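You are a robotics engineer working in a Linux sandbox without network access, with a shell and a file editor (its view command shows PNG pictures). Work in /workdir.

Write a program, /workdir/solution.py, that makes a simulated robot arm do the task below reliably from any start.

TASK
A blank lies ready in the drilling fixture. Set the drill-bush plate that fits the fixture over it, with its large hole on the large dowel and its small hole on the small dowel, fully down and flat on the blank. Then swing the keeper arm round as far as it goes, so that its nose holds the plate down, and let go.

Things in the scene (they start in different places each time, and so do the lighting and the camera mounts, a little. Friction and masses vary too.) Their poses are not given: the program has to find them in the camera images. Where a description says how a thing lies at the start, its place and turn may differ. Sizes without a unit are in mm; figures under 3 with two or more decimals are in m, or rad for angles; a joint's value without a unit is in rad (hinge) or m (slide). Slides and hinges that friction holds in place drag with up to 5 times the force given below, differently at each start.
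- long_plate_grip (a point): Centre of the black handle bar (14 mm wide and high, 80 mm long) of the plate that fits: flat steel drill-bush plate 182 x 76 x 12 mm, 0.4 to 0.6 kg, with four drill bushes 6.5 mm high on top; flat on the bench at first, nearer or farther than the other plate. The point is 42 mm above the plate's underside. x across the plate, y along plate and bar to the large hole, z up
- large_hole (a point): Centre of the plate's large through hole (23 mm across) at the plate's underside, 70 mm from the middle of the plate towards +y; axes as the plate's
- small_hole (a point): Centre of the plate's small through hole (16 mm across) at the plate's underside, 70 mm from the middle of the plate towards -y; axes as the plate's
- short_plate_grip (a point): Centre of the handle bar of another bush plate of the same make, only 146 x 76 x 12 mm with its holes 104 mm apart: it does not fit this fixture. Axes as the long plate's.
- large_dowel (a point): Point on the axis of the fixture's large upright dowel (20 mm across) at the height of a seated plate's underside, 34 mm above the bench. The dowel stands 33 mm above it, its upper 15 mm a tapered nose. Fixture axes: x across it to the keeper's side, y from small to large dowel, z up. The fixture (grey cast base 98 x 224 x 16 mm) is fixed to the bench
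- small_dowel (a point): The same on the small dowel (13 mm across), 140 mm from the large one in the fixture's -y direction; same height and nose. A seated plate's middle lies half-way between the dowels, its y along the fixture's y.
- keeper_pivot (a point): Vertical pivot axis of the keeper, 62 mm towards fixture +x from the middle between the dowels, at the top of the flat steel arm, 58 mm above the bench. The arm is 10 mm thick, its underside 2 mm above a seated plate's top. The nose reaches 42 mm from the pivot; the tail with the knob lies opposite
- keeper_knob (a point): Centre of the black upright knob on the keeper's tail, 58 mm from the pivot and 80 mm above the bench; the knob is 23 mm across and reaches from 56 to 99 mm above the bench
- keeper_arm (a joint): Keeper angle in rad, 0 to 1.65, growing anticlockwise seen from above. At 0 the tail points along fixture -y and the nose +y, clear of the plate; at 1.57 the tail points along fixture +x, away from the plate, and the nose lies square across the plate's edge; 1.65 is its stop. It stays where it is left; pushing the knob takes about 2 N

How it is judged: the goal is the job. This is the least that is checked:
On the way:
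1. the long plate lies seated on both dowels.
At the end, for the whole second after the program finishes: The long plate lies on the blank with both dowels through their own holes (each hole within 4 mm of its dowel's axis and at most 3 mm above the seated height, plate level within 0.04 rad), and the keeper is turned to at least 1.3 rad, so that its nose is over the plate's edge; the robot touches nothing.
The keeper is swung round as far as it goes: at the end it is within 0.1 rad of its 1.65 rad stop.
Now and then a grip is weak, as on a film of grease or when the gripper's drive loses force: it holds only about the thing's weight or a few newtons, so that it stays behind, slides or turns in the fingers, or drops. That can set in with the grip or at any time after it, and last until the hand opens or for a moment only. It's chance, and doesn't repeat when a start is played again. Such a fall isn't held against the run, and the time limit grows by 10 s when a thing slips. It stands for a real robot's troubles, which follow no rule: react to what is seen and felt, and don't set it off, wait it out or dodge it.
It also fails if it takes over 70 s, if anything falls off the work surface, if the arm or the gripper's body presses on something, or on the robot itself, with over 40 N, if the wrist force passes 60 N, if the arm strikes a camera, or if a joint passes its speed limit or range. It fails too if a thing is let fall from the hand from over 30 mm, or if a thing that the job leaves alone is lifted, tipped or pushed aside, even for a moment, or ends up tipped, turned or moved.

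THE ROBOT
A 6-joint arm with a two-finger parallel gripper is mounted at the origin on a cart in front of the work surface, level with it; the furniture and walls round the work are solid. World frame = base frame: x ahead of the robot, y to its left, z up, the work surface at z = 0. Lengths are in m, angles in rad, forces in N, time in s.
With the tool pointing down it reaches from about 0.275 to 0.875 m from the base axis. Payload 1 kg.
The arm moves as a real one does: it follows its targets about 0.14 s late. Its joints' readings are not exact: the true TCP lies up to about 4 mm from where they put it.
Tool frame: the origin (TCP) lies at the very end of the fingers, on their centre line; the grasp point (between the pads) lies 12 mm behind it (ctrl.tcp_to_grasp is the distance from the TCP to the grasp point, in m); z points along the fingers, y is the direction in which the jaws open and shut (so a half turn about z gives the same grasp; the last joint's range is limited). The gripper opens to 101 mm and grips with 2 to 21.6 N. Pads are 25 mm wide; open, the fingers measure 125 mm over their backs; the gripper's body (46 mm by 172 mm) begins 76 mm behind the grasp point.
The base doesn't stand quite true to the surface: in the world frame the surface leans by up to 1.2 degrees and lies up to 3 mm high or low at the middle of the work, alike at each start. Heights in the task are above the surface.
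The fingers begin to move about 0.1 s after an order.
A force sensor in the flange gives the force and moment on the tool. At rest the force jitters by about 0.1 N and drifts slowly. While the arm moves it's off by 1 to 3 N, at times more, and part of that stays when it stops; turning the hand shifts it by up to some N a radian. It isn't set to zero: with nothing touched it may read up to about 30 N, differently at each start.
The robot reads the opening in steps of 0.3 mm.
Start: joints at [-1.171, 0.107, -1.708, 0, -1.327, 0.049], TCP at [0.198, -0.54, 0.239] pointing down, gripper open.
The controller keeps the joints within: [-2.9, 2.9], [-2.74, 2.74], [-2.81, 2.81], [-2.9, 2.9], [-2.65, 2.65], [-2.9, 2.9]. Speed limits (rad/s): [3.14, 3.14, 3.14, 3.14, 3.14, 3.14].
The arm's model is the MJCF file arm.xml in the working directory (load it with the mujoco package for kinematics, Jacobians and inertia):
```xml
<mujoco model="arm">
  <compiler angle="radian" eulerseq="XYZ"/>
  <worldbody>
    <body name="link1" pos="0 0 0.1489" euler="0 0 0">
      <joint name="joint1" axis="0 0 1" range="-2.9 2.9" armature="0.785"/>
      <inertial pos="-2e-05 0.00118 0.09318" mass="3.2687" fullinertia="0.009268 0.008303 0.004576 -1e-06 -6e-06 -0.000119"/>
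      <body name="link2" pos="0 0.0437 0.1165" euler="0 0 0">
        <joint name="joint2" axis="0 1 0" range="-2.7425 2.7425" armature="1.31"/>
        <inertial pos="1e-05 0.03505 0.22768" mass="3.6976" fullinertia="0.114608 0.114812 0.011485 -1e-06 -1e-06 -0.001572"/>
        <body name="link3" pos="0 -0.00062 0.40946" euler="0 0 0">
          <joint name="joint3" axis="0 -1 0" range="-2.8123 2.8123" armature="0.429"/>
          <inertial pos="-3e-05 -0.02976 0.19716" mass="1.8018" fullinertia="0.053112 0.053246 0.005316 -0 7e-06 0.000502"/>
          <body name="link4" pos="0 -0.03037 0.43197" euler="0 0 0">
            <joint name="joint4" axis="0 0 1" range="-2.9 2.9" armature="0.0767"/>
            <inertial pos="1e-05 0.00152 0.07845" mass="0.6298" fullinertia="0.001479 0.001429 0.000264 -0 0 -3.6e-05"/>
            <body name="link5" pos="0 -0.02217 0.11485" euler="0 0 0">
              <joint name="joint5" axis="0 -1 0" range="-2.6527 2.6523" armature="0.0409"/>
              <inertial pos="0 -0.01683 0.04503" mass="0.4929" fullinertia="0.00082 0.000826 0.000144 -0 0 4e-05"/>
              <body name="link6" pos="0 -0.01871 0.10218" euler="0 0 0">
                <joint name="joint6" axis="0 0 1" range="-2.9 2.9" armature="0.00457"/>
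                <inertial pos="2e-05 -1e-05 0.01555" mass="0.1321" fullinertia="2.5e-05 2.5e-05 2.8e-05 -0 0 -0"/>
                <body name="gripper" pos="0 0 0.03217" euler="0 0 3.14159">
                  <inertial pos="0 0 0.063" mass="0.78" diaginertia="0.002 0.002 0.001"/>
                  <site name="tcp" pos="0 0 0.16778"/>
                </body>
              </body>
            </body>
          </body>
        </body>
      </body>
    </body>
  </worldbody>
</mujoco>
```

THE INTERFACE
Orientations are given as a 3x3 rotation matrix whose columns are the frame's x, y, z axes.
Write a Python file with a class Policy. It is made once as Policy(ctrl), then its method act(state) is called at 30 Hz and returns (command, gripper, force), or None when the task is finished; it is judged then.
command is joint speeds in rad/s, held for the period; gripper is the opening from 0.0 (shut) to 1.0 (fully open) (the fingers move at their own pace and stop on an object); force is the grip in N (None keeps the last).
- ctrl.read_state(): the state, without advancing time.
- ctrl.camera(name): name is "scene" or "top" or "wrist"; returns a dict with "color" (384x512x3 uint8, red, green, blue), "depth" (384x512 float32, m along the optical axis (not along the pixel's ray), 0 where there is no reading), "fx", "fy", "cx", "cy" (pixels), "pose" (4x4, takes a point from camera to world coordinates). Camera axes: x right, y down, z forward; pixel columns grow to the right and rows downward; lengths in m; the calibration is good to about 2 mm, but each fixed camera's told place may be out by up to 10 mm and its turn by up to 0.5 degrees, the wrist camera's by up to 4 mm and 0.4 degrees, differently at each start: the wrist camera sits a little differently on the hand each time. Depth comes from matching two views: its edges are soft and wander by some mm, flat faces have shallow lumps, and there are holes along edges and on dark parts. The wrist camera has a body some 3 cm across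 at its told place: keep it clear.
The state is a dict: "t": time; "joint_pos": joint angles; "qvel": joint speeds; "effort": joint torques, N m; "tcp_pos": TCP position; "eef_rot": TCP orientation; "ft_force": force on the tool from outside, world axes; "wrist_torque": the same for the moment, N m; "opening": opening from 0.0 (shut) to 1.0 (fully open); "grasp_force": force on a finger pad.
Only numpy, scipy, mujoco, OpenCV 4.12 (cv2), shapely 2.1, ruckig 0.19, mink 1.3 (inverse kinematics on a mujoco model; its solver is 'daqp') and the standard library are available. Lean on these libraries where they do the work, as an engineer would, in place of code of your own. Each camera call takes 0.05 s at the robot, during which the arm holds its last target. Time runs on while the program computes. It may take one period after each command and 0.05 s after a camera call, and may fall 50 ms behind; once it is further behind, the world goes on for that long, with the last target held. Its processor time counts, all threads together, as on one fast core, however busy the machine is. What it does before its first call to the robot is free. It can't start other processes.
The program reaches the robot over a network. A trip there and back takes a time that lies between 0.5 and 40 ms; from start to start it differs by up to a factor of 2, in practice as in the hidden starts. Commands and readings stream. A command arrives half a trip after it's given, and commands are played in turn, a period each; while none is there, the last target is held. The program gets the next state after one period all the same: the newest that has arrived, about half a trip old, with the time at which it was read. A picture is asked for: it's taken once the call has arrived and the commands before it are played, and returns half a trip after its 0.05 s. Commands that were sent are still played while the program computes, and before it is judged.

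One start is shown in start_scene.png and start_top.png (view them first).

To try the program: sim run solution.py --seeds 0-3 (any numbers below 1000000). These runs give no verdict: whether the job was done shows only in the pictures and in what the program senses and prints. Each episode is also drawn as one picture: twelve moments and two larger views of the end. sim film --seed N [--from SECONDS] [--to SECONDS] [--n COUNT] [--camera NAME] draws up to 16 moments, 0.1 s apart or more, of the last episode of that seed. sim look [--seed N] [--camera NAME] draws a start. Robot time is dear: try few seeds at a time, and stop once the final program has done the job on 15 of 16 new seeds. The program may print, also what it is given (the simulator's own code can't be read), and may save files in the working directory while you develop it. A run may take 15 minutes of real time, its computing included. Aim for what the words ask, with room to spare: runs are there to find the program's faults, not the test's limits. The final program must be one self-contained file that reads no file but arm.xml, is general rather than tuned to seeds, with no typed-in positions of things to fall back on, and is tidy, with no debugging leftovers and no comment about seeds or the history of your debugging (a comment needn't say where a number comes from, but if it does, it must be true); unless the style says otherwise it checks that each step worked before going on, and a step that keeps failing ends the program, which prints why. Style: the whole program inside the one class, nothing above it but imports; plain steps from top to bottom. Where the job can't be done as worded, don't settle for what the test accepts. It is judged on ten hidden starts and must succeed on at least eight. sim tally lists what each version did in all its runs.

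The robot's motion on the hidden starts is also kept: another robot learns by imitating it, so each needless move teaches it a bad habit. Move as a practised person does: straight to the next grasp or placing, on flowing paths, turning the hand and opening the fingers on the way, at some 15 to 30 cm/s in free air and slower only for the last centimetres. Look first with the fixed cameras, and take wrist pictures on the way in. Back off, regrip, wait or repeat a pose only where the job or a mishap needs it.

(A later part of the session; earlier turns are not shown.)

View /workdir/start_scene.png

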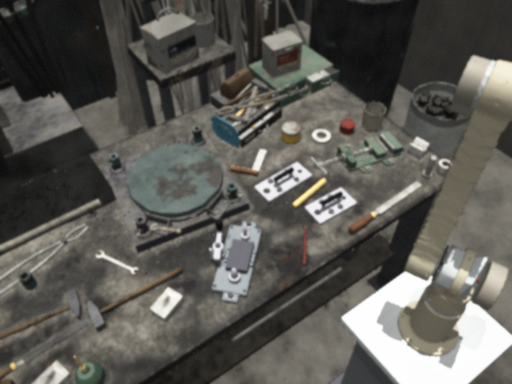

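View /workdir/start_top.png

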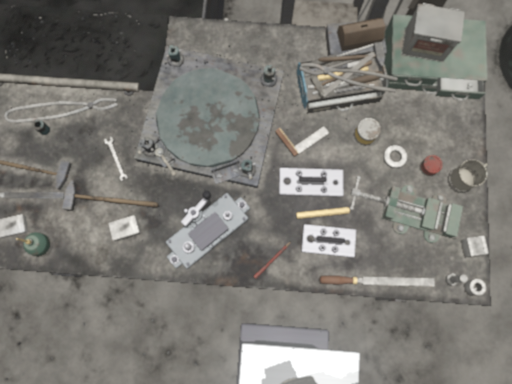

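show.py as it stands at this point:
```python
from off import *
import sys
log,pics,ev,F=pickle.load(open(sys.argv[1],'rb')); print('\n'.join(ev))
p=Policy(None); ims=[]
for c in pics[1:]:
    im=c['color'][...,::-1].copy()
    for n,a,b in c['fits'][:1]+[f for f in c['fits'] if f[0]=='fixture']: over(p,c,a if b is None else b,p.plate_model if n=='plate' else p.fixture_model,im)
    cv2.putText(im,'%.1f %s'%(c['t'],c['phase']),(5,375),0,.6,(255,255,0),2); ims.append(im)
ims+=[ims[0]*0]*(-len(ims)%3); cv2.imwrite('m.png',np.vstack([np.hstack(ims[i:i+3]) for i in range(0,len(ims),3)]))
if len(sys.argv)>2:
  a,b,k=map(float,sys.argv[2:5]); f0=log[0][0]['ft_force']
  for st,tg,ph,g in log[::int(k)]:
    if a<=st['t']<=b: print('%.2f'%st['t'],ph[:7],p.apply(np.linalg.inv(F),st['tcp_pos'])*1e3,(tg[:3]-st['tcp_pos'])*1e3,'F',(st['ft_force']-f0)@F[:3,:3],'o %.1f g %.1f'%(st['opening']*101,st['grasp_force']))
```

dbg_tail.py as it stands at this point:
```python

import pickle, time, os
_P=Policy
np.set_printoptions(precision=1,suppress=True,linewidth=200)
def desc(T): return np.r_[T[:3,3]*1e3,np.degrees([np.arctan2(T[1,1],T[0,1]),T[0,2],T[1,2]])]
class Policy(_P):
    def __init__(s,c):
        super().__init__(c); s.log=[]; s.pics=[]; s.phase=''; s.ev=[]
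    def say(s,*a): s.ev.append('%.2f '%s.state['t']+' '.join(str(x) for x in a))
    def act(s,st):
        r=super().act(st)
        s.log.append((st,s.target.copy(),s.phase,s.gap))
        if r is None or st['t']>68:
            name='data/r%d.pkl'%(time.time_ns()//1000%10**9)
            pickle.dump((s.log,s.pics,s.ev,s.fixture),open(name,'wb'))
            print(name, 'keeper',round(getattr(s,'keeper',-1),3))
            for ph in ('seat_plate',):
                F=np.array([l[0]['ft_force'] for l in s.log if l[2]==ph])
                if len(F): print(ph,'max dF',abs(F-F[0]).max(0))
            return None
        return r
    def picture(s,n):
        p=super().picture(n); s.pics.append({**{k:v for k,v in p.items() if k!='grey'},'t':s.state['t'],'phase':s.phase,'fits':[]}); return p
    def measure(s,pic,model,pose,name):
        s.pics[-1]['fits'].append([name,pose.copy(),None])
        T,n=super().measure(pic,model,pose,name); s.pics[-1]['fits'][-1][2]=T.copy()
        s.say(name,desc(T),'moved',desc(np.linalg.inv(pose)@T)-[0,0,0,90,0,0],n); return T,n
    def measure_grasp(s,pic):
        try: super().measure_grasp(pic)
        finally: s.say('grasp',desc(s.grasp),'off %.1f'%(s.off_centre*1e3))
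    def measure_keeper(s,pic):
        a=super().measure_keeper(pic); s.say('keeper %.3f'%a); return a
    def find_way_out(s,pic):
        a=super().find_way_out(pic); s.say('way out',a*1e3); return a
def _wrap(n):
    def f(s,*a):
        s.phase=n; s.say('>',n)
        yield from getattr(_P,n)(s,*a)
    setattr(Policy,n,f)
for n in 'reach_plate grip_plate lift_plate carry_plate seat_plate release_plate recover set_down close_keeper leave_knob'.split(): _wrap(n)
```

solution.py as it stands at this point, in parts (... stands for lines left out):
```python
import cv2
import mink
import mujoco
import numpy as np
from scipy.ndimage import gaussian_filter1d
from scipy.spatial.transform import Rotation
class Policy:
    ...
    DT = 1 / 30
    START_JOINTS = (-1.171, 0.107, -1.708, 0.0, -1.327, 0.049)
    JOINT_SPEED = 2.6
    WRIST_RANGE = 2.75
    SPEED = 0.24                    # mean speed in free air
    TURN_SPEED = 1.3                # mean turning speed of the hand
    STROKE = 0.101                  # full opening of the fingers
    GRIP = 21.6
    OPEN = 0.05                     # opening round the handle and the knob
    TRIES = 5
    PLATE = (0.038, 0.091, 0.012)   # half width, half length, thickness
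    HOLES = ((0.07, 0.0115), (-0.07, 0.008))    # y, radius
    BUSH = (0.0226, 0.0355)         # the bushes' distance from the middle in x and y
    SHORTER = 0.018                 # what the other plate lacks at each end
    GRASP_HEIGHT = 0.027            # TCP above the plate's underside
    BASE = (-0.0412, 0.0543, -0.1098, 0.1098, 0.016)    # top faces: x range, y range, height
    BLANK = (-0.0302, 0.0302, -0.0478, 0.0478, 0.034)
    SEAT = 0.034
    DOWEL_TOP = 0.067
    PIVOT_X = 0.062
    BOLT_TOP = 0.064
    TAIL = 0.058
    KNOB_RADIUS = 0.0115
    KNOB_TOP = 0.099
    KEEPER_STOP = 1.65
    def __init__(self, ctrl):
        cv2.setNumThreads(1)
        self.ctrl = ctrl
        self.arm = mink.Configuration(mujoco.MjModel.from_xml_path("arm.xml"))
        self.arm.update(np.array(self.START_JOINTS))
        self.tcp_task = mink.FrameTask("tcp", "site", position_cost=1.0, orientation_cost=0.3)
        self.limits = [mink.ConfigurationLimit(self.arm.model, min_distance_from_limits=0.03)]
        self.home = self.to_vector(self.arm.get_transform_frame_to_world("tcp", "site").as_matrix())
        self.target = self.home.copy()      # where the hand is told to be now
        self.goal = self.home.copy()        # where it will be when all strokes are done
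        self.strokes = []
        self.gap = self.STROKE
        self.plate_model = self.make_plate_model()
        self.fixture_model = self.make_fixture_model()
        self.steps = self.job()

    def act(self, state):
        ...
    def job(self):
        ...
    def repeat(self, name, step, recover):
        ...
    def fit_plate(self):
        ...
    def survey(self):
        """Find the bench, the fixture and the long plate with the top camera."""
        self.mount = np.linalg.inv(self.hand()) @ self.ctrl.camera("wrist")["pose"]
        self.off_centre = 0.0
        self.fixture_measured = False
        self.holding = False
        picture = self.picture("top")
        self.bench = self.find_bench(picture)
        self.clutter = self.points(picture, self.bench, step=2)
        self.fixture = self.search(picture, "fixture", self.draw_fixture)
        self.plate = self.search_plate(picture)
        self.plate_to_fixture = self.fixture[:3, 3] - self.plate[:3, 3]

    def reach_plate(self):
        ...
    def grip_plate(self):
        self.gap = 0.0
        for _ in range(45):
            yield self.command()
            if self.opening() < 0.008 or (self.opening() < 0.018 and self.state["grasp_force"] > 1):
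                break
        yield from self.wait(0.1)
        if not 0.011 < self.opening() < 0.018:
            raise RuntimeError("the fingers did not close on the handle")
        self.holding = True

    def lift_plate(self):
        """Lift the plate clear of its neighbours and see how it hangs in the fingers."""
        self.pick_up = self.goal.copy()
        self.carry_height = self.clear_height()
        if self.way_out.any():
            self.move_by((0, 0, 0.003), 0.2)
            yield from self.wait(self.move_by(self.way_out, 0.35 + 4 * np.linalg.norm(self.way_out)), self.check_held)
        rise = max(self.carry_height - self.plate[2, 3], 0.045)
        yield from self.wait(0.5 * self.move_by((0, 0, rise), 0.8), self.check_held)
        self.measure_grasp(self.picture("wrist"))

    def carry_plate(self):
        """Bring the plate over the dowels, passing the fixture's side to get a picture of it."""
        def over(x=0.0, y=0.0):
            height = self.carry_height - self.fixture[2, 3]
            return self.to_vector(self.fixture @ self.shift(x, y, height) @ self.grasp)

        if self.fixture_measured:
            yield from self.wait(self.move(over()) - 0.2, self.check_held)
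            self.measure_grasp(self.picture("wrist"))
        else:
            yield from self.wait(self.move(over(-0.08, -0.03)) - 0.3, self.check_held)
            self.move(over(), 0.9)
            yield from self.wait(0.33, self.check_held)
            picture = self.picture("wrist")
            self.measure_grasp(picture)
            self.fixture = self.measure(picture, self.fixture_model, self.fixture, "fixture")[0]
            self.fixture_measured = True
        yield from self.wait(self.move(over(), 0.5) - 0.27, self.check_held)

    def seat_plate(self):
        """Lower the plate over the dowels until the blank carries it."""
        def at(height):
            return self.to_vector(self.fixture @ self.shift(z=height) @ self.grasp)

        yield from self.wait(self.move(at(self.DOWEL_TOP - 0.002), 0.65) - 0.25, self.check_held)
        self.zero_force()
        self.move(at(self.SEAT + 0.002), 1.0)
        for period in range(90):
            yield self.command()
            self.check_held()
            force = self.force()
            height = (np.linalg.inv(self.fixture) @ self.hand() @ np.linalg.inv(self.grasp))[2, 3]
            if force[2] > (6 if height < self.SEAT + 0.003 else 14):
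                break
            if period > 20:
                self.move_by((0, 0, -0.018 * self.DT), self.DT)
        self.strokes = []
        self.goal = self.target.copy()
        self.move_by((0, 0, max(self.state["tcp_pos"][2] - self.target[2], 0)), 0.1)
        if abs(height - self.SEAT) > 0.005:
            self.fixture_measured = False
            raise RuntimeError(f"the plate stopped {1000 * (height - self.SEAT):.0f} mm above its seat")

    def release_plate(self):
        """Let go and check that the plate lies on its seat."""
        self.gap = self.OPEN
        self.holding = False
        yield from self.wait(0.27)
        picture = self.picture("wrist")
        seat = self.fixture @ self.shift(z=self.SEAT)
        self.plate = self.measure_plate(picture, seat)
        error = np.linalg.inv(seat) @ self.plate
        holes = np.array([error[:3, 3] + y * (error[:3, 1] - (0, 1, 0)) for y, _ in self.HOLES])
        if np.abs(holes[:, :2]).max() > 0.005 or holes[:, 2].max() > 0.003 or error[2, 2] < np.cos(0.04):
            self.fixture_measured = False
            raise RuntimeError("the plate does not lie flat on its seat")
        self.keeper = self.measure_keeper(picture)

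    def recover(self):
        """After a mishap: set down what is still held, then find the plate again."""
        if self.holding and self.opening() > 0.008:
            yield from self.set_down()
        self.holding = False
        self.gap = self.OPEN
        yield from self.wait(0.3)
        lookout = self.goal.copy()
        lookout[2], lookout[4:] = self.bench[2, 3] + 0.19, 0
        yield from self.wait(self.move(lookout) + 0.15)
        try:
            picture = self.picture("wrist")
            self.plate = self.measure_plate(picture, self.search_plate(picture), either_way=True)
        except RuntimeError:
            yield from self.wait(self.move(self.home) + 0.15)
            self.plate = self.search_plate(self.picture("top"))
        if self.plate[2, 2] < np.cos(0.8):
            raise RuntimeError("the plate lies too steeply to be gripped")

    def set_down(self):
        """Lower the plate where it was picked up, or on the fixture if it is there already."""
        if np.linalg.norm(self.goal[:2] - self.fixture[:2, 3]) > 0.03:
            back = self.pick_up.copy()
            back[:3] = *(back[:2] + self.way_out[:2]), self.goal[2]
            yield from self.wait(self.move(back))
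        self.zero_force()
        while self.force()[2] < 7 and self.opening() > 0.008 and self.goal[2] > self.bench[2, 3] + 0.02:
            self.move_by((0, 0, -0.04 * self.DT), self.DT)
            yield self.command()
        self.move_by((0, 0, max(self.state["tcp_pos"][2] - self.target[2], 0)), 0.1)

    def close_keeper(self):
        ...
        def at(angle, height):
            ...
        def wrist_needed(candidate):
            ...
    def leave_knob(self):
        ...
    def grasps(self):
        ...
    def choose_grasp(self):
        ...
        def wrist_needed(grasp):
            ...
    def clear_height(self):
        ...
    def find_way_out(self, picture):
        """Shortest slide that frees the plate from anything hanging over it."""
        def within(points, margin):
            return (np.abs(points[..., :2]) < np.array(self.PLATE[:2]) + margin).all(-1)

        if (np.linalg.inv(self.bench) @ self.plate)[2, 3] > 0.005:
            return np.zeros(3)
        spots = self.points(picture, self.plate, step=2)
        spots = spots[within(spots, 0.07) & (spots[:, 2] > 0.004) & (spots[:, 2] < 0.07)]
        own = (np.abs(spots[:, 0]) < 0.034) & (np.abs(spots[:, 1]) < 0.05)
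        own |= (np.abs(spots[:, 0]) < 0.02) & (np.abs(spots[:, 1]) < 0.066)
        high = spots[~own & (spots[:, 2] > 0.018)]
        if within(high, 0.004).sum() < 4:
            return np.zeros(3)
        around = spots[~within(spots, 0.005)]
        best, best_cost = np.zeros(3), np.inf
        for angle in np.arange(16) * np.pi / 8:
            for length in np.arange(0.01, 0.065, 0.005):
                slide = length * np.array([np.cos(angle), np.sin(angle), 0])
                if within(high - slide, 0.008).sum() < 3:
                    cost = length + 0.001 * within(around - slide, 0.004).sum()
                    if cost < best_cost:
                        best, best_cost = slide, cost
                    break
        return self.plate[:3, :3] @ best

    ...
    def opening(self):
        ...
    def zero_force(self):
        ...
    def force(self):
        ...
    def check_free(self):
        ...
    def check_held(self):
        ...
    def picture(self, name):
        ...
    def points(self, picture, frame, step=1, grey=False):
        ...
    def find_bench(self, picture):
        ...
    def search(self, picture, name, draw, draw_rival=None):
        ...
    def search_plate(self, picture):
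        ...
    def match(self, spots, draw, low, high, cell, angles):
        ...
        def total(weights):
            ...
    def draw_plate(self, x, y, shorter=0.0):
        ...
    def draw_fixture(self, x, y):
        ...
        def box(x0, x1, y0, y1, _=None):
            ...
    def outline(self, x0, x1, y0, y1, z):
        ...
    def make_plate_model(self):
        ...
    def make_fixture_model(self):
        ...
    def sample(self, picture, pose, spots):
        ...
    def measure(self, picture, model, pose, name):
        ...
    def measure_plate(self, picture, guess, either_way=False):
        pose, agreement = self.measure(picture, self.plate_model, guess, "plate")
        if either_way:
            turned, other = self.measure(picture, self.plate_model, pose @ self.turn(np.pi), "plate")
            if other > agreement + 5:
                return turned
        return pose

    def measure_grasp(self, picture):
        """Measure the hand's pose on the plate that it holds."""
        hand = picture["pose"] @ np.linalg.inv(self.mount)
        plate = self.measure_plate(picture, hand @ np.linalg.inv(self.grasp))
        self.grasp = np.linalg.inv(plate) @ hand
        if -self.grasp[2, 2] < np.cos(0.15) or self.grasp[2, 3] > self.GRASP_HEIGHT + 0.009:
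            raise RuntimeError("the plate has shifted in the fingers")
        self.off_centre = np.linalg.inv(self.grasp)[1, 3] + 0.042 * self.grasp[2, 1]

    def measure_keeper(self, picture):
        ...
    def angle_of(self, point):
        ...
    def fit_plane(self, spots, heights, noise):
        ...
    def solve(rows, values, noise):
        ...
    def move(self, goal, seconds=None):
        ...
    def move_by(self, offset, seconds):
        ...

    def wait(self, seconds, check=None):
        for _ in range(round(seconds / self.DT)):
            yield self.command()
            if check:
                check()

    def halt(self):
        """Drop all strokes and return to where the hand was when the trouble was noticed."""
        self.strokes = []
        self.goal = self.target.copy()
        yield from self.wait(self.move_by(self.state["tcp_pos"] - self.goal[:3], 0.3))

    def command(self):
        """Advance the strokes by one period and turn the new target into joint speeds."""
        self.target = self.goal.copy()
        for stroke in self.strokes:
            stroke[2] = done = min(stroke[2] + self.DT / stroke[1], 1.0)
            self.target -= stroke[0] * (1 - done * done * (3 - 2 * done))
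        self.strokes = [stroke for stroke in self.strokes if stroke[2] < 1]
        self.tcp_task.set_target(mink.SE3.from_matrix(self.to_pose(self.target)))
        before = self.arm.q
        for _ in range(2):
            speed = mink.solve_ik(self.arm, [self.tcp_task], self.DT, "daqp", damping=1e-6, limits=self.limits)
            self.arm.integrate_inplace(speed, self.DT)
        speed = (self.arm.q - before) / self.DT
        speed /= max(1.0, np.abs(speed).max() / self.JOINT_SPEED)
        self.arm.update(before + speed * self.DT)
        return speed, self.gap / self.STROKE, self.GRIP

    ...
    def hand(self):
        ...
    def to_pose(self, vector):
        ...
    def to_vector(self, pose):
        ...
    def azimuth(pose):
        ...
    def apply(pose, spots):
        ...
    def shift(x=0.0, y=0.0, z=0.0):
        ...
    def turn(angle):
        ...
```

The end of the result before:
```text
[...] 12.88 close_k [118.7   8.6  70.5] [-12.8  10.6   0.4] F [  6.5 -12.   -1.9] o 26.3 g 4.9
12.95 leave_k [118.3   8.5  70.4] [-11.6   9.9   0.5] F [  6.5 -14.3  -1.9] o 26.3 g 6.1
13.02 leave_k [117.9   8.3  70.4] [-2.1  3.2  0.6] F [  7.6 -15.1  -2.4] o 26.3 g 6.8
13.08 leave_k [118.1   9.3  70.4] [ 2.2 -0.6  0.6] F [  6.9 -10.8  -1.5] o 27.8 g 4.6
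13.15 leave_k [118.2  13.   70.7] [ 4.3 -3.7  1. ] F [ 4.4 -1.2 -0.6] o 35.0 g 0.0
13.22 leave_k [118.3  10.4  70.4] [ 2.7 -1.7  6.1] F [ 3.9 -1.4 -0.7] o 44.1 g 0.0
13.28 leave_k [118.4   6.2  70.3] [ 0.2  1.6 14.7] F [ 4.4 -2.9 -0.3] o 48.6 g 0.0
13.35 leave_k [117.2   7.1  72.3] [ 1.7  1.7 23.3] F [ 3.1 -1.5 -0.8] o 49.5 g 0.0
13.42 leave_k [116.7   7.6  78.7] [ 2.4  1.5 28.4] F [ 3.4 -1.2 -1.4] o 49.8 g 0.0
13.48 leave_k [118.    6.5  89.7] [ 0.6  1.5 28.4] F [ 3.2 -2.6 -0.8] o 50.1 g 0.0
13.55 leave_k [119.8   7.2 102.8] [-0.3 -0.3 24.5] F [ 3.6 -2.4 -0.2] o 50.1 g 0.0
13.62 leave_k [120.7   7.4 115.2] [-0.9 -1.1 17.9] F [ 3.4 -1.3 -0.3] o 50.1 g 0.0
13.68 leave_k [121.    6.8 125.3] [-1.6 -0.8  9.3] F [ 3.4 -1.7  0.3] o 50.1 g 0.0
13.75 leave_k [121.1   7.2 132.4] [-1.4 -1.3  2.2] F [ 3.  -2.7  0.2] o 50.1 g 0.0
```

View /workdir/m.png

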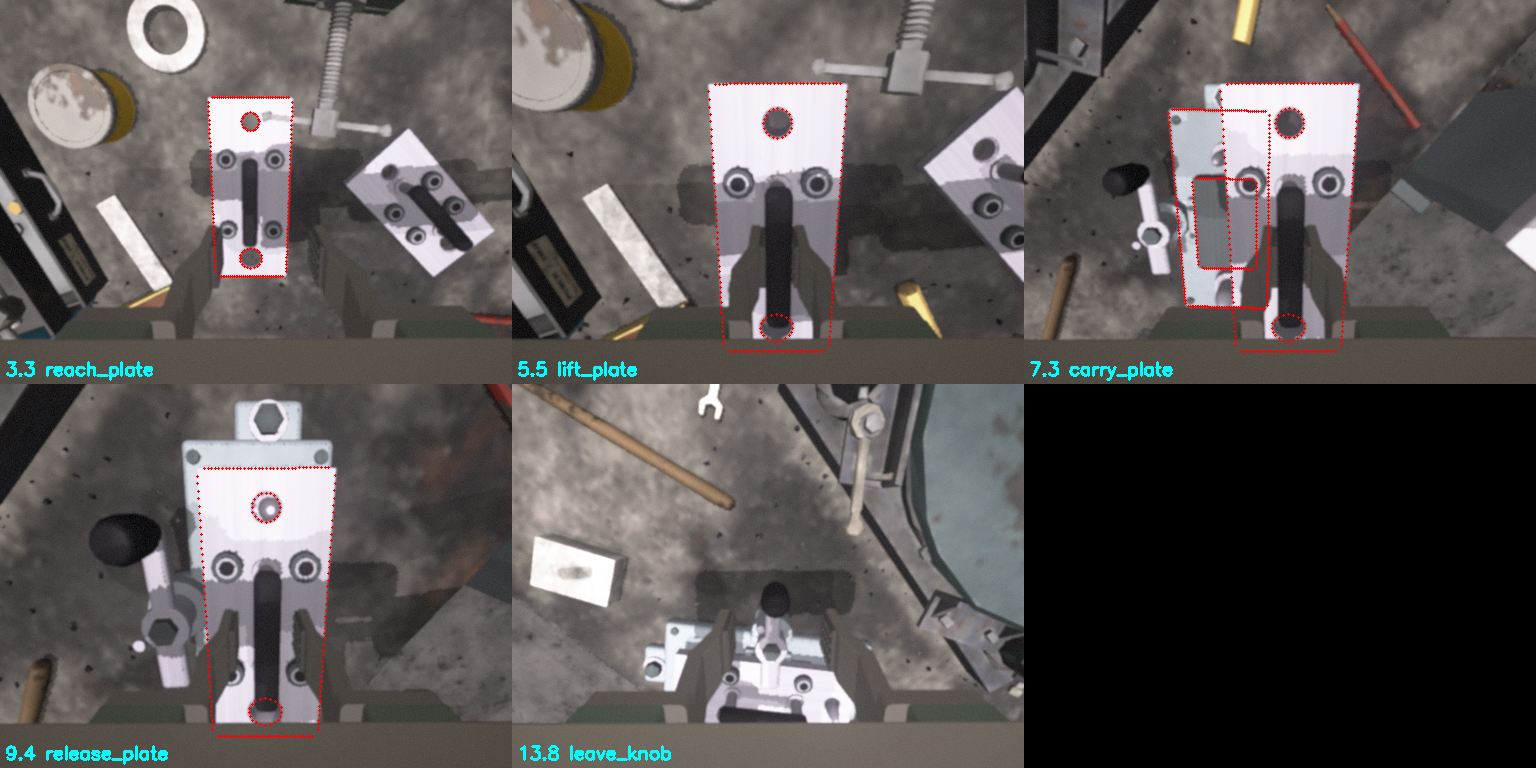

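```bash
cd /workdir; python - <<'E'
exec(open('ed.py').read())
R('(spots[:, 2] > 0.004) & (spots[:, 2] < 0.07)','(spots[:, 2] > 0.003) & (spots[:, 2] < 0.07)')
R('''        self.measure_grasp(self.picture("wrist"))

    def carry''','''        self.measure_grasp(self.picture("wrist"), max_tilt=0.1, max_slide=0.007)

    def carry''')
B('        if self.fixture_measured:\n','    def seat_plate','''        def look():
            picture = self.picture("wrist")
            self.measure_grasp(picture, max_tilt=0.4, max_slide=0.017)
            if not self.fixture_measured:
                try:
                    self.fixture = self.measure(picture, self.fixture_model, self.fixture, "fixture")[0]
                    self.fixture_measured = True
                except RuntimeError as why:
                    print(f"{self.state['t']:.1f} s: {why}")

        if self.fixture_measured:
            yield from self.wait(self.move(over()) - 0.2, self.check_held)
        else:
            yield from self.wait(self.move(over(-0.088, -0.028)) - 0.3, self.check_held)
            self.move(over(), 0.9)
            yield from self.wait(0.3, self.check_held)
        look()
        if not self.fixture_measured:
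            yield from self.wait(self.move(over(-0.11, -0.01)) + 0.3, self.check_held)
            look()
            if not self.fixture_measured:
                raise RuntimeError("the fixture could not be measured")
            yield from self.wait(self.move(over(), 0.8) - 0.5, self.check_held)
        yield from self.wait(self.move(over(), 0.55) - 0.25, self.check_held)

''')
R('def measure_grasp(self, picture):','def measure_grasp(self, picture, max_tilt, max_slide):')
R('np.cos(0.15) or self.grasp[2, 3] > self.GRASP_HEIGHT + 0.009','np.cos(max_tilt) or self.grasp[2, 3] > self.GRASP_HEIGHT + max_slide')
R('self.move(at(self.SEAT + 0.002), 1.0)','self.move(at(self.SEAT + 0.005), 0.85)')
R('if period > 20:','if period > 18:')
R('-0.018 * self.DT','-0.02 * self.DT')
W()
d=open('dbg_tail.py').read()
d=d.replace("def measure_grasp(s,pic):","def measure_grasp(s,pic,**k):").replace("super().measure_grasp(pic)","super().measure_grasp(pic,**k)")
d=d.replace("            for ph in ('seat_plate',):","            print('min grip',min([l[0]['grasp_force'] for l in s.log if l[2] in ('lift_plate','carry_plate','seat_plate')]+[99]),[e for e in s.ev if 'grasp' in e or 'way' in e or 'fixture' in e or 'plate [' in e][-2:])\n            for ph in ('seat_plate',):")
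open('dbg_tail.py','w').write(d)
E
sh go.sh 100-107 | grep -v drawn
```

```text
seed 100: ran (17.09 s, 0.66 s of it while the program computed)
  peaks (forces smoothed over 0.04 s; joint_speed as a share of its limit): {'wrist_N': 11.12, 'joint_speed': 0.47}
  printed:
    4.6 s, seating the plate: the plate slipped out of the fingers
    Done: the plate is seated and the keeper is at its stop.
    data/r343302254.pkl keeper 1.645
    min grip 0.0 ['9.43 fixture [447.8 193.9  -5.6 122.   -0.    0.7] moved [-3.2  1.4  1.7 -2.  -0.2 -0.3] 80', '11.62 plate [447.2 194.3  28.4 121.9  -0.1   0.7] moved [-0.5  0.3  0.  -0.1 -0.   0.1] 116']
    seat_plate max dF [2.  0.8 4.2]
seed 101: ran (14.09 s, 0.47 s of it while the program computed)
  peaks (forces smoothed over 0.04 s; joint_speed as a share of its limit): {'wrist_N': 9.41, 'joint_speed': 0.48}
  printed:
    Done: the plate is seated and the keeper is at its stop.
    data/r322579766.pkl keeper 1.652
    min grip 21.54827445745468 ['6.47 fixture [436.3 382.1  -7.7 127.6   0.1   0.6] moved [-2.4 -1.9  2.1 -2.4  0.3 -0.6] 100', '8.72 plate [437.  383.1  26.3 127.4   0.    0.6] moved [ 0.8  0.1 -0.  -0.2 -0.1  0. ] 119']
    seat_plate max dF [1.3 1.4 6. ]
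seed 102: ran (15.37 s, 0.47 s of it while the program computed)
  peaks (forces smoothed over 0.04 s; joint_speed as a share of its limit): {'wrist_N': 11.08, 'joint_speed': 0.5}
  printed:
    Done: the plate is seated and the keeper is at its stop.
    data/r325702535.pkl keeper 1.66
    min grip 21.591252386569977 ['7.38 fixture [422.2 398.  -12.9 126.4  -0.    0.8] moved [-0.1 -4.3  0.2 -1.6  0.5 -0.1] 77', '9.60 plate [422.6 399.2  21.3 126.7   0.1   0.8] moved [ 0.7  0.4  0.2  0.3  0.1 -0.1] 91']
    seat_plate max dF [1.1 1.1 6.3]
seed 103: ran (13.62 s, 0.46 s of it while the program computed)
  peaks (forces smoothed over 0.04 s; joint_speed as a share of its limit): {'wrist_N': 12.46, 'joint_speed': 0.47}
  printed:
    Done: the plate is seated and the keeper is at its stop.
    data/r322661149.pkl keeper 1.655
    min grip 21.598966419696808 ['5.93 fixture [422.1 308.3  -6.9 135.9   0.    0.6] moved [-1.7 -3.8 -3.  -2.1  0.5 -0.1] 118', '8.18 plate [422.9 309.5  26.6 135.9  -0.    0.5] moved [ 1.2 -0.  -0.5 -0.1 -0.1 -0. ] 110']
    seat_plate max dF [1.3 1.  5.1]
seed 104: ran (13.85 s, 0.46 s of it while the program computed)
  peaks (forces smoothed over 0.04 s; joint_speed as a share of its limit): {'wrist_N': 14.35, 'joint_speed': 0.55}
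  printed:
    Done: the plate is seated and the keeper is at its stop.
    data/r345744120.pkl keeper 1.631
    min grip 21.596447825431824 ['5.93 fixture [445.8 312.8  -6.  123.4  -0.    0.9] moved [-3.1 -1.9 -0.1 -2.6  0.   0.2] 104', '8.18 plate [446.7 314.4  27.7 123.4   0.1   0.9] moved [ 1.4  0.4 -0.2  0.   0.1 -0. ] 111']
    seat_plate max dF [1.3 1.3 6. ]
seed 105: ran (14.55 s, 0.46 s of it while the program computed)
  peaks (forces smoothed over 0.04 s; joint_speed as a share of its limit): {'wrist_N': 10.95, 'joint_speed': 0.48}
  printed:
    Done: the plate is seated and the keeper is at its stop.
    data/r350798031.pkl keeper 1.645
    min grip 21.575165390968323 ['6.87 fixture [429.5 381.6  -8.2 130.3  -0.2   0.7] moved [-2.3 -3.2 -1.5  0.3  0.5  0.1] 97', '9.08 plate [429.8 381.8  25.7 130.4  -0.2   0.7] moved [ 0.1 -0.5 -0.1  0.   0.   0. ] 91']
    seat_plate max dF [1.1 2.  5.1]
seed 106: ran (13.92 s, 0.46 s of it while the program computed)
  peaks (forces smoothed over 0.04 s; joint_speed as a share of its limit): {'wrist_N': 14.16, 'joint_speed': 0.49}
  printed:
    Done: the plate is seated and the keeper is at its stop.
    data/r349532991.pkl keeper 1.65
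    min grip 21.598371863365173 ['5.87 fixture [433.9 308.9  -5.  129.1  -0.3   0.5] moved [-3.3  2.5  0.2 -0.9 -0.1 -0.1] 102', '8.15 plate [434.2 310.1  28.1 129.   -0.3   0.5] moved [ 0.9  0.4 -0.9 -0.  -0.   0. ] 98']
    seat_plate max dF [1.8 1.4 5.9]
seed 107: ran (14.32 s, 0.43 s of it while the program computed)
  peaks (forces smoothed over 0.04 s; joint_speed as a share of its limit): {'wrist_N': 13.6, 'joint_speed': 0.51}
  printed:
    Done: the plate is seated and the keeper is at its stop.
    data/r366012338.pkl keeper 1.653
    min grip 21.579213738441467 ['6.31 fixture [462.7 360.9  -9.  134.   -0.5   0.6] moved [-3.4 -5.5  2.4  0.  -0.4 -0.3] 98', '8.59 plate [463.1 362.4  24.4 134.   -0.4   0.7] moved [ 1.2  0.4 -0.6 -0.   0.1 -0. ] 97']
    seat_plate max dF [1.9 1.8 6.9]
8 run
```

```bash
cd /workdir; python show.py data/r343302254.pkl 3.6 8.5 2
```

View /workdir/m.png

```text
0.00 > reach_plate
2.90 plate [493.3 -69.4  -2.6  82.5  -0.    0.6] moved [ 2.5 18.5 -7.9 -1.5  0.  -0.4] 163
2.90 plate [493.2 -69.2  -2.6 -97.5  -0.    0.6] moved [ 0.1 -0.2 -0.   0.  -0.  -0. ] 142
2.90 way out [0. 0. 0.]
3.69 > grip_plate
4.19 > lift_plate
4.89 > recover
5.92 plate [491.8 -69.8  -2.6  82.1  -0.1   0.6] moved [-1.2 -3.  -0.   0.1  0.1 -0.4] 159
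5.92 plate [491.9 -69.5  -2.6 -97.8  -0.    0.6] moved [-0.1 -0.3  0.   0.1 -0.   0. ] 155
5.92 > reach_plate
6.80 plate [491.8 -69.9  -2.6  82.3  -0.    0.7] moved [ 0.1 -0.2  0.1  0.1 -0.   0.1] 181
6.80 plate [491.8 -69.9  -2.6 -97.6  -0.    0.7] moved [-0.  -0.1  0.   0.1 -0.   0. ] 154
6.80 way out [0. 0. 0.]
7.58 > grip_plate
8.08 > lift_plate
8.48 plate [488.2 -69.9  22.3  81.9   0.4   0.5] moved [ 0.5 -0.2 -0.4 -0.3 -0.  -0.2] 136
8.48 grasp [  -0.5    0.3   27.4 -179.7   -0.    -0.2] off -0.5
8.48 > carry_plate
9.43 plate [405.7 118.1 104.9 120.9  -0.    1. ] moved [ 0.1  0.2 -0.1  0.1  0.1  0.1] 126
9.43 grasp [  -0.7    0.    27.5 -179.8    0.1   -0. ] off -0.7
9.43 fixture [447.8 193.9  -5.6 122.   -0.    0.7] moved [-3.2  1.4  1.7 -2.  -0.2 -0.3] 80
9.78 > seat_plate
11.35 > release_plate
11.62 plate [447.2 194.3  28.4 121.9  -0.1   0.7] moved [-0.5  0.3  0.  -0.1 -0.   0.1] 116
11.62 keeper 0.080
11.62 > close_keeper
14.88 > leave_knob
15.74 keeper 1.645
3.62 reach_p [-101.1 -247.9   40.1] [ -0.3   0.3 -12.4] F [-0.7  0.3  0.9] o 50.1 g 0.0
3.69 grip_pl [-101.3 -247.7   33.9] [-0.1  0.3 -7.1] F [-1.   0.6  0.5] o 50.1 g 0.0
3.76 grip_pl [-101.5 -247.5   29.6] [ 0.2  0.2 -2.8] F [-0.5  0.5 -0.3] o 50.1 g 0.0
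3.83 grip_pl [-101.5 -247.4   27.7] [ 0.3  0.2 -0.9] F [-0.8  0.5  0.1] o 48.3 g 0.0
3.89 grip_pl [-100.9 -247.8   27.6] [-0.5  0.2 -0.8] F [-0.8  0.9  0.1] o 41.0 g 0.0
3.96 grip_pl [-100.4 -248.1   27.9] [-1.   0.2 -1.1] F [-0.7  0.7  0.5] o 32.3 g 0.0
4.03 grip_pl [-100.6 -247.9   27.7] [-0.7  0.1 -0.8] F [-0.5  0.8  0.2] o 22.6 g 0.0
4.09 grip_pl [-101.5 -247.2   27.5] [ 0.4 -0.  -0.7] F [-1.4  1.6  2.5] o 13.9 g 21.6
4.16 grip_pl [-101.4 -247.3   27.5] [ 0.2  0.  -0.7] F [-1.5  1.2  1.7] o 13.9 g 21.6
4.22 lift_pl [-101.4 -247.3   27.5] [0.2 0.  1.4] F [-1.1  1.2  1.1] o 13.9 g 21.6
4.29 lift_pl [-101.4 -247.3   27.5] [0.2 0.  7.2] F [-1.4  1.3  1.6] o 13.9 g 17.7
4.36 lift_pl [-101.4 -247.3   27.6] [ 0.2  0.  15.8] F [-0.1  0.1 -1.6] o 13.9 g 11.5
4.42 lift_pl [-102.2 -246.7   31.2] [ 1.2 -0.1 23.2] F [ 0.4  0.3 -2.2] o 13.9 g 11.2
4.49 lift_pl [-102.8 -246.3   38.8] [ 1.9 -0.2 28. ] F [ 0.   0.3 -1.8] o 13.9 g 11.2
4.56 lift_pl [-102.8 -246.5   49. ] [ 1.9 -0.1 31. ] F [-0.5 -0.4 -1.6] o 12.1 g 0.0
4.62 lift_pl [-102.1 -247.2   61.5] [ 0.7 -0.1 15.3] F [-0.9  0.3 -1.1] o 3.0 g 0.0
4.69 lift_pl [-100.4 -248.7   74.1] [-2.   0.2 -4.5] F [-1.4  0.7  0.8] o 0.6 g 0.0
4.76 lift_pl [ -97.5 -250.9   79.4] [ -6.2   0.4 -17.9] F [0.5 0.2 2.4] o 0.6 g 0.0
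4.83 lift_pl [ -99.2 -249.6   74.5] [ -4.4   0.3 -18.6] F [-0.7  0.5  1.3] o 0.6 g 0.0
4.89 recover [-101.7 -247.2   65.3] [ -1.1  -0.2 -10.2] F [-0.1  0.3  0.2] o 0.6 g 0.0
4.96 recover [-103.8 -245.7   57.7] [ 1.5 -0.3 -2.7] F [-0.9  0.9 -0.9] o 0.6 g 0.0
5.03 recover [-104.3 -245.2   54.5] [ 2.2 -0.5  0.5] F [-1.1  0.8 -0.4] o 2.1 g 0.0
5.09 recover [-103.1 -246.1   54.7] [ 0.7 -0.3  0.3] F [-0.8  0.5 -0.3] o 9.4 g 0.0
5.16 recover [-102.5 -246.6   55.2] [-0.1 -0.2 -0.1] F [-0.6  0.3  0.8] o 18.4 g 0.0
5.22 recover [-103.1 -246.1   54.5] [ 0.7 -0.3  5.1] F [-0.9  0.7  0.1] o 27.8 g 0.0
5.29 recover [-103.3 -246.    54.5] [ 0.9 -0.3 17.3] F [-0.8  0.5 -0.4] o 37.1 g 0.0
5.36 recover [-104.3 -245.3   57.2] [ 2.1 -0.4 32.3] F [-0.9  1.1 -1.3] o 45.9 g 0.0
5.42 recover [-105.6 -244.4   65.7] [ 3.7 -0.5 44.8] F [-1.5  0.9 -1.7] o 48.9 g 0.0
5.49 recover [-104.8 -245.2   81.2] [ 2.6 -0.5 51.4] F [-0.5  0.8 -1.1] o 49.8 g 0.0
5.56 recover [-103.7 -246.4  101.3] [ 1.1 -0.3 52.3] F [-1.2  0.4  0.2] o 49.8 g 0.0
5.62 recover [-103.1 -247.1  122.9] [ 0.2 -0.3 48.4] F [-0.9  0.3  0.4] o 50.1 g 0.0
5.69 recover [-102.8 -247.7  144.3] [-0.4 -0.2 39.2] F [-1.  -0.7 -0.2] o 50.1 g 0.0
5.76 recover [-102.2 -248.4  163.8] [-1.2 -0.1 24.4] F [-0.3  0.4  0.5] o 50.1 g 0.0
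5.83 recover [-101.8 -249.   178.7] [-1.9 -0.   9.4] F [-0.5  0.   1.7] o 50.1 g 0.0
5.89 recover [-101.5 -249.3  187.1] [-2.3  0.   1. ] F [-0.3  0.5  1.1] o 50.1 g 0.0
6.20 reach_p [-103.7 -247.8  187.9] [ 0.4 -0.1 -1.6] F [-0.4  0.6  0.3] o 50.1 g 0.0
6.27 reach_p [-104.1 -247.5  187.2] [ 0.8 -0.  -5.6] F [-0.6  0.8  0.1] o 50.1 g 0.0
6.33 reach_p [-103.1 -248.2  187. ] [ -0.4   0.2 -12.2] F [-1.   0.7  0.9] o 50.1 g 0.0
6.40 reach_p [-102.1 -249.4  185. ] [ -1.9   0.7 -18.3] F [-0.6  0.5  1.2] o 50.1 g 0.0
6.47 reach_p [-102.3 -249.2  178.8] [ -1.5   0.9 -21. ] F [-0.2  0.7  0.8] o 50.1 g 0.0
6.53 reach_p [-103.  -248.3  170.2] [ -0.5   0.6 -22.6] F [-1.2  0.5  0.3] o 50.1 g 0.0
6.60 reach_p [-103.2 -247.9  161.2] [ -0.1   0.6 -24.4] F [-1.   0.5  0.6] o 50.1 g 0.0
6.67 reach_p [-102.8 -247.8  151.7] [ -0.4   0.4 -24.8] F [ 0.2 -0.   0.8] o 50.1 g 0.0
6.73 reach_p [-102.7 -247.5  141.3] [ -0.3   0.2 -22.2] F [-0.1  0.4  0.4] o 50.1 g 0.0
6.80 reach_p [-103.1 -246.9  130.7] [  0.3  -0.  -18.4] F [-1.   0.9 -0.4] o 50.1 g 0.0
6.92 reach_p [-104.  -246.1  117.4] [  1.5  -0.2 -14.1] F [-0.9  1.  -0.7] o 50.1 g 0.0
6.98 reach_p [-102.7 -247.1  113.9] [ -0.   -0.1 -21.4] F [-0.7  0.7  1.1] o 50.1 g 0.0
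7.05 reach_p [-100.5 -248.8  108.5] [ -2.8   0.1 -27.4] F [-0.2 -0.3  1. ] o 50.1 g 0.0
7.12 reach_p [-101.  -248.3   98.4] [ -2.1  -0.1 -28.3] F [-0.2  0.4  0.2] o 50.1 g 0.0
7.18 reach_p [-102.1 -247.2   86.2] [ -0.6  -0.4 -25.7] F [-0.9  0.3  0.2] o 50.1 g 0.0
7.25 reach_p [-102.5 -247.    74.9] [ -0.1  -0.4 -23. ] F [-1.1 -0.1 -0. ] o 50.1 g 0.0
7.32 reach_p [-102.4 -247.    64.9] [ -0.3  -0.4 -21.2] F [-0.9  0.1  0.5] o 50.1 g 0.0
7.38 reach_p [-102.3 -247.    55.8] [ -0.3  -0.4 -19.2] F [-0.5  0.3 -0.5] o 50.1 g 0.0
7.45 reach_p [-102.2 -247.    47.4] [ -0.4  -0.5 -16.4] F [-0.4  0.6 -0.1] o 50.1 g 0.0
7.52 reach_p [-102.2 -246.9   40. ] [ -0.3  -0.5 -12.3] F [-0.4 -0.   0.4] o 50.1 g 0.0
7.58 grip_pl [-102.4 -246.7   33.8] [-0.  -0.5 -7. ] F [-0.7  0.2  0.2] o 50.1 g 0.0
7.65 grip_pl [-102.7 -246.6   29.6] [ 0.2 -0.4 -2.7] F [-1.   0.6 -0.2] o 50.1 g 0.0
7.72 grip_pl [-102.8 -246.6   27.7] [ 0.3 -0.3 -0.8] F [-0.3  0.6 -0.4] o 48.3 g 0.0
7.78 grip_pl [-102.2 -247.1   27.6] [-0.5 -0.1 -0.8] F [-0.7  0.3  0.2] o 41.0 g 0.0
7.85 grip_pl [-101.8 -247.5   27.9] [-1. -0. -1.] F [-0.6  0.7  0.2] o 32.3 g 0.0
7.92 grip_pl [-102.1 -247.4   27.6] [-0.7 -0.  -0.8] F [-0.7  0.4  0.1] o 22.6 g 0.0
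7.98 grip_pl [-102.8 -246.9   27.5] [ 0.1 -0.1 -0.6] F [-1.5  1.2  0.7] o 13.9 g 21.6
8.05 grip_pl [-102.7 -246.9   27.5] [ 0.1 -0.1 -0.7] F [-1.3  1.2  1.2] o 13.9 g 21.6
8.12 lift_pl [-102.7 -246.9   27.5] [ 0.1 -0.   1.4] F [-1.4  1.1  0.8] o 13.9 g 21.6
8.18 lift_pl [-102.7 -246.9   27.5] [ 0.1 -0.1  7.2] F [-1.4  1.3  1.1] o 13.9 g 21.6
8.25 lift_pl [-102.8 -246.9   27.5] [ 0.1 -0.1 15.9] F [ 0.3 -0.4 -3.9] o 13.9 g 21.6
8.32 lift_pl [-105.9 -244.5   29. ] [ 4.1 -0.4 25.4] F [-0.3 -0.  -6.1] o 13.9 g 21.6
8.38 lift_pl [-109.2 -242.2   34.7] [ 8.1 -0.7 32.1] F [-2.5  1.4 -6.3] o 13.9 g 21.6
8.45 lift_pl [-107.5 -243.6   45.2] [ 5.9 -0.5 34.8] F [-0.7  0.4 -6.9] o 13.9 g 21.6
```

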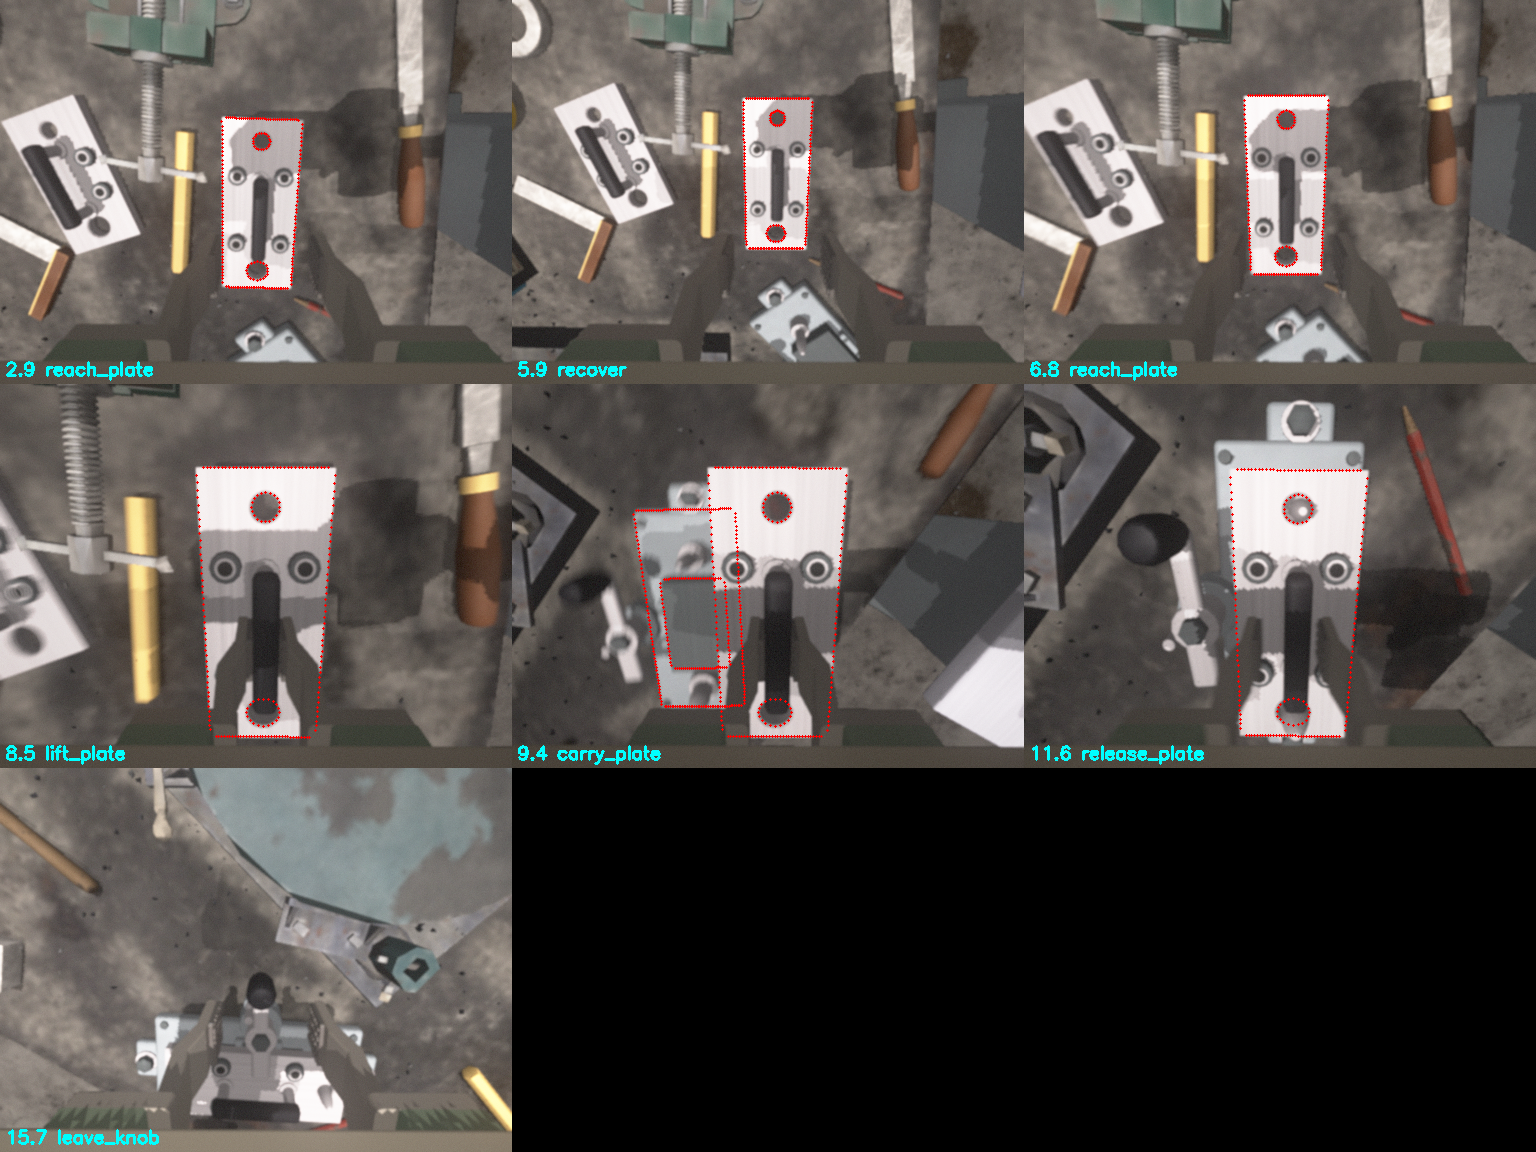

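```bash
cd /workdir; python - <<'E'
exec(open('ed.py').read())
B('    def halt(self)','    def command(','''    def halt(self):
        """Drop all strokes; if the hand is pressing on something, ease off."""
        self.strokes = []
        self.goal = self.target.copy()
        if np.linalg.norm(self.force()) > 12:
            yield from self.wait(self.move_by(self.state["tcp_pos"] - self.goal[:3], 0.2))

''')
R('''        self.strokes = []
        self.goal = self.target.copy()
        self.move_by((0, 0, max(self.state["tcp_pos"][2] - self.target[2], 0)), 0.1)
        if abs''','''        self.stop_pressing()
        if abs''')
R('''            yield self.command()
        self.move_by((0, 0, max(self.state["tcp_pos"][2] - self.target[2], 0)), 0.1)
''','''            yield self.command()
        self.stop_pressing()
''')
R('''    def command(self):''','''    def stop_pressing(self):
        """End a descent at the height the hand has reached."""
        self.strokes = []
        self.goal = self.target.copy()
        self.move_by((0, 0, max(self.state["tcp_pos"][2] - self.goal[2], 0)), 0.1)

    def command(self):''')
R('''        yield from self.wait(0.5 * self.move_by((0, 0, rise), 0.8), self.check_held)
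''','''        yield from self.wait(self.move_by((0, 0, 0.015), 0.45) - 0.25, self.check_held)
        yield from self.wait(0.5 * self.move_by((0, 0, rise - 0.015), 0.75), self.check_held)
''')
R('agreement + 5','agreement + 10')
R('''            self.plate = self.measure_plate(picture, self.search_plate(picture), either_way=True)
''','''            rough = self.search_plate(picture)
            if rough[:3, 1] @ (self.hand() @ np.linalg.inv(self.grasp))[:3, 1] < 0:
                rough = rough @ self.turn(np.pi)        # a fall does not turn it end for end
            self.plate = self.measure_plate(picture, rough)
''')
R('''        self.holding = False
        picture = self.picture("top")''','''        self.holding = False
        self.zero_force()
        picture = self.picture("top")''')
R('''            yield from self.wait(self.move(back))
        self.zero_force()
''','''            yield from self.wait(self.move(back, 0.1 + np.linalg.norm(back[:3] - self.goal[:3]) / self.SPEED))
        self.zero_force()
''')
W()
d=open('dbg_tail.py').read()
d=d.replace("        r=super().act(st)\n","""        r=super().act(st)
        if FAULT and r is not None:
            if s.t0 is None and s.phase==FAULT[0]: s.t0=st['t']+FAULT[1]
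            if s.t0 is not None and s.t0<=st['t']<s.t0+FAULT[2]:
                if s.gap>0: s.t0=-99
                else: r=(r[0],FAULT[4] if len(FAULT)>4 else r[1],FAULT[3])
""").replace("s.ev=[]","s.ev=[]; s.t0=None")
open('dbg_tail.py','w').write(d)
E
cat > go.sh <<'E'
(cat solution.py; echo "FAULT=${2:-None}"; cat dbg_tail.py) > dbg$3.py; sim run dbg$3.py --seeds $1 | grep -v -e 'min grip' -e 'max dF' -e 'printed' -e ' run$'
E
sh go.sh 101 "('carry_plate',0.5,9,2)"; sh go.sh 102 "('carry_plate',1.5,9,2)"; sh go.sh 103 "('seat_plate',0.0,9,2)";  sh go.sh 104 "('seat_plate',0.5,9,2)"
```

```text
seed 101: ran (18.11 s, 0.56 s of it while the program computed)
  peaks (forces smoothed over 0.04 s; joint_speed as a share of its limit): {'wrist_N': 9.54, 'joint_speed': 0.48}
    5.8 s, seating the plate: the plate slipped out of the fingers
    Done: the plate is seated and the keeper is at its stop.
    data/r452937103.pkl keeper 1.656
seed 101 drawn, picture: /workdir/pics/film_24_101.png
seed 102: ran (19.82 s, 0.61 s of it while the program computed)
  peaks (forces smoothed over 0.04 s; joint_speed as a share of its limit): {'wrist_N': 11.85, 'joint_speed': 0.53}
    7.4 s, seating the plate: the plate slipped out of the fingers
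    Done: the plate is seated and the keeper is at its stop.
    data/r491359171.pkl keeper 1.652
seed 102 drawn, picture: /workdir/pics/film_25_102.png
seed 103: ran (20.92 s, 2.89 s of it while the program computed)
  peaks (forces smoothed over 0.04 s; joint_speed as a share of its limit): {'wrist_N': 5.55, 'joint_speed': 0.35}
    6.6 s, seating the plate: the plate slipped out of the fingers
    11.8 s, seating the plate: the long plate is not to be seen
    14.2 s, seating the plate: the long plate is not to be seen
    16.6 s, seating the plate: the long plate is not to be seen
    19.1 s, seating the plate: the long plate is not to be seen
    Stopped: seating the plate failed 5 times
    data/r530994460.pkl keeper -1
seed 103 drawn, picture: /workdir/pics/film_26_103.png
seed 104: ran (23.08 s, 0.88 s of it while the program computed)
  peaks (forces smoothed over 0.04 s; joint_speed as a share of its limit): {'wrist_N': 15.23, 'joint_speed': 0.58}
    7.3 s, seating the plate: the plate slipped out of the fingers
    11.0 s, seating the plate: the plate slipped out of the fingers
    Done: the plate is seated and the keeper is at its stop.
    data/r587100262.pkl keeper 1.637
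seed 104 drawn, picture: /workdir/pics/film_27_104.png
```

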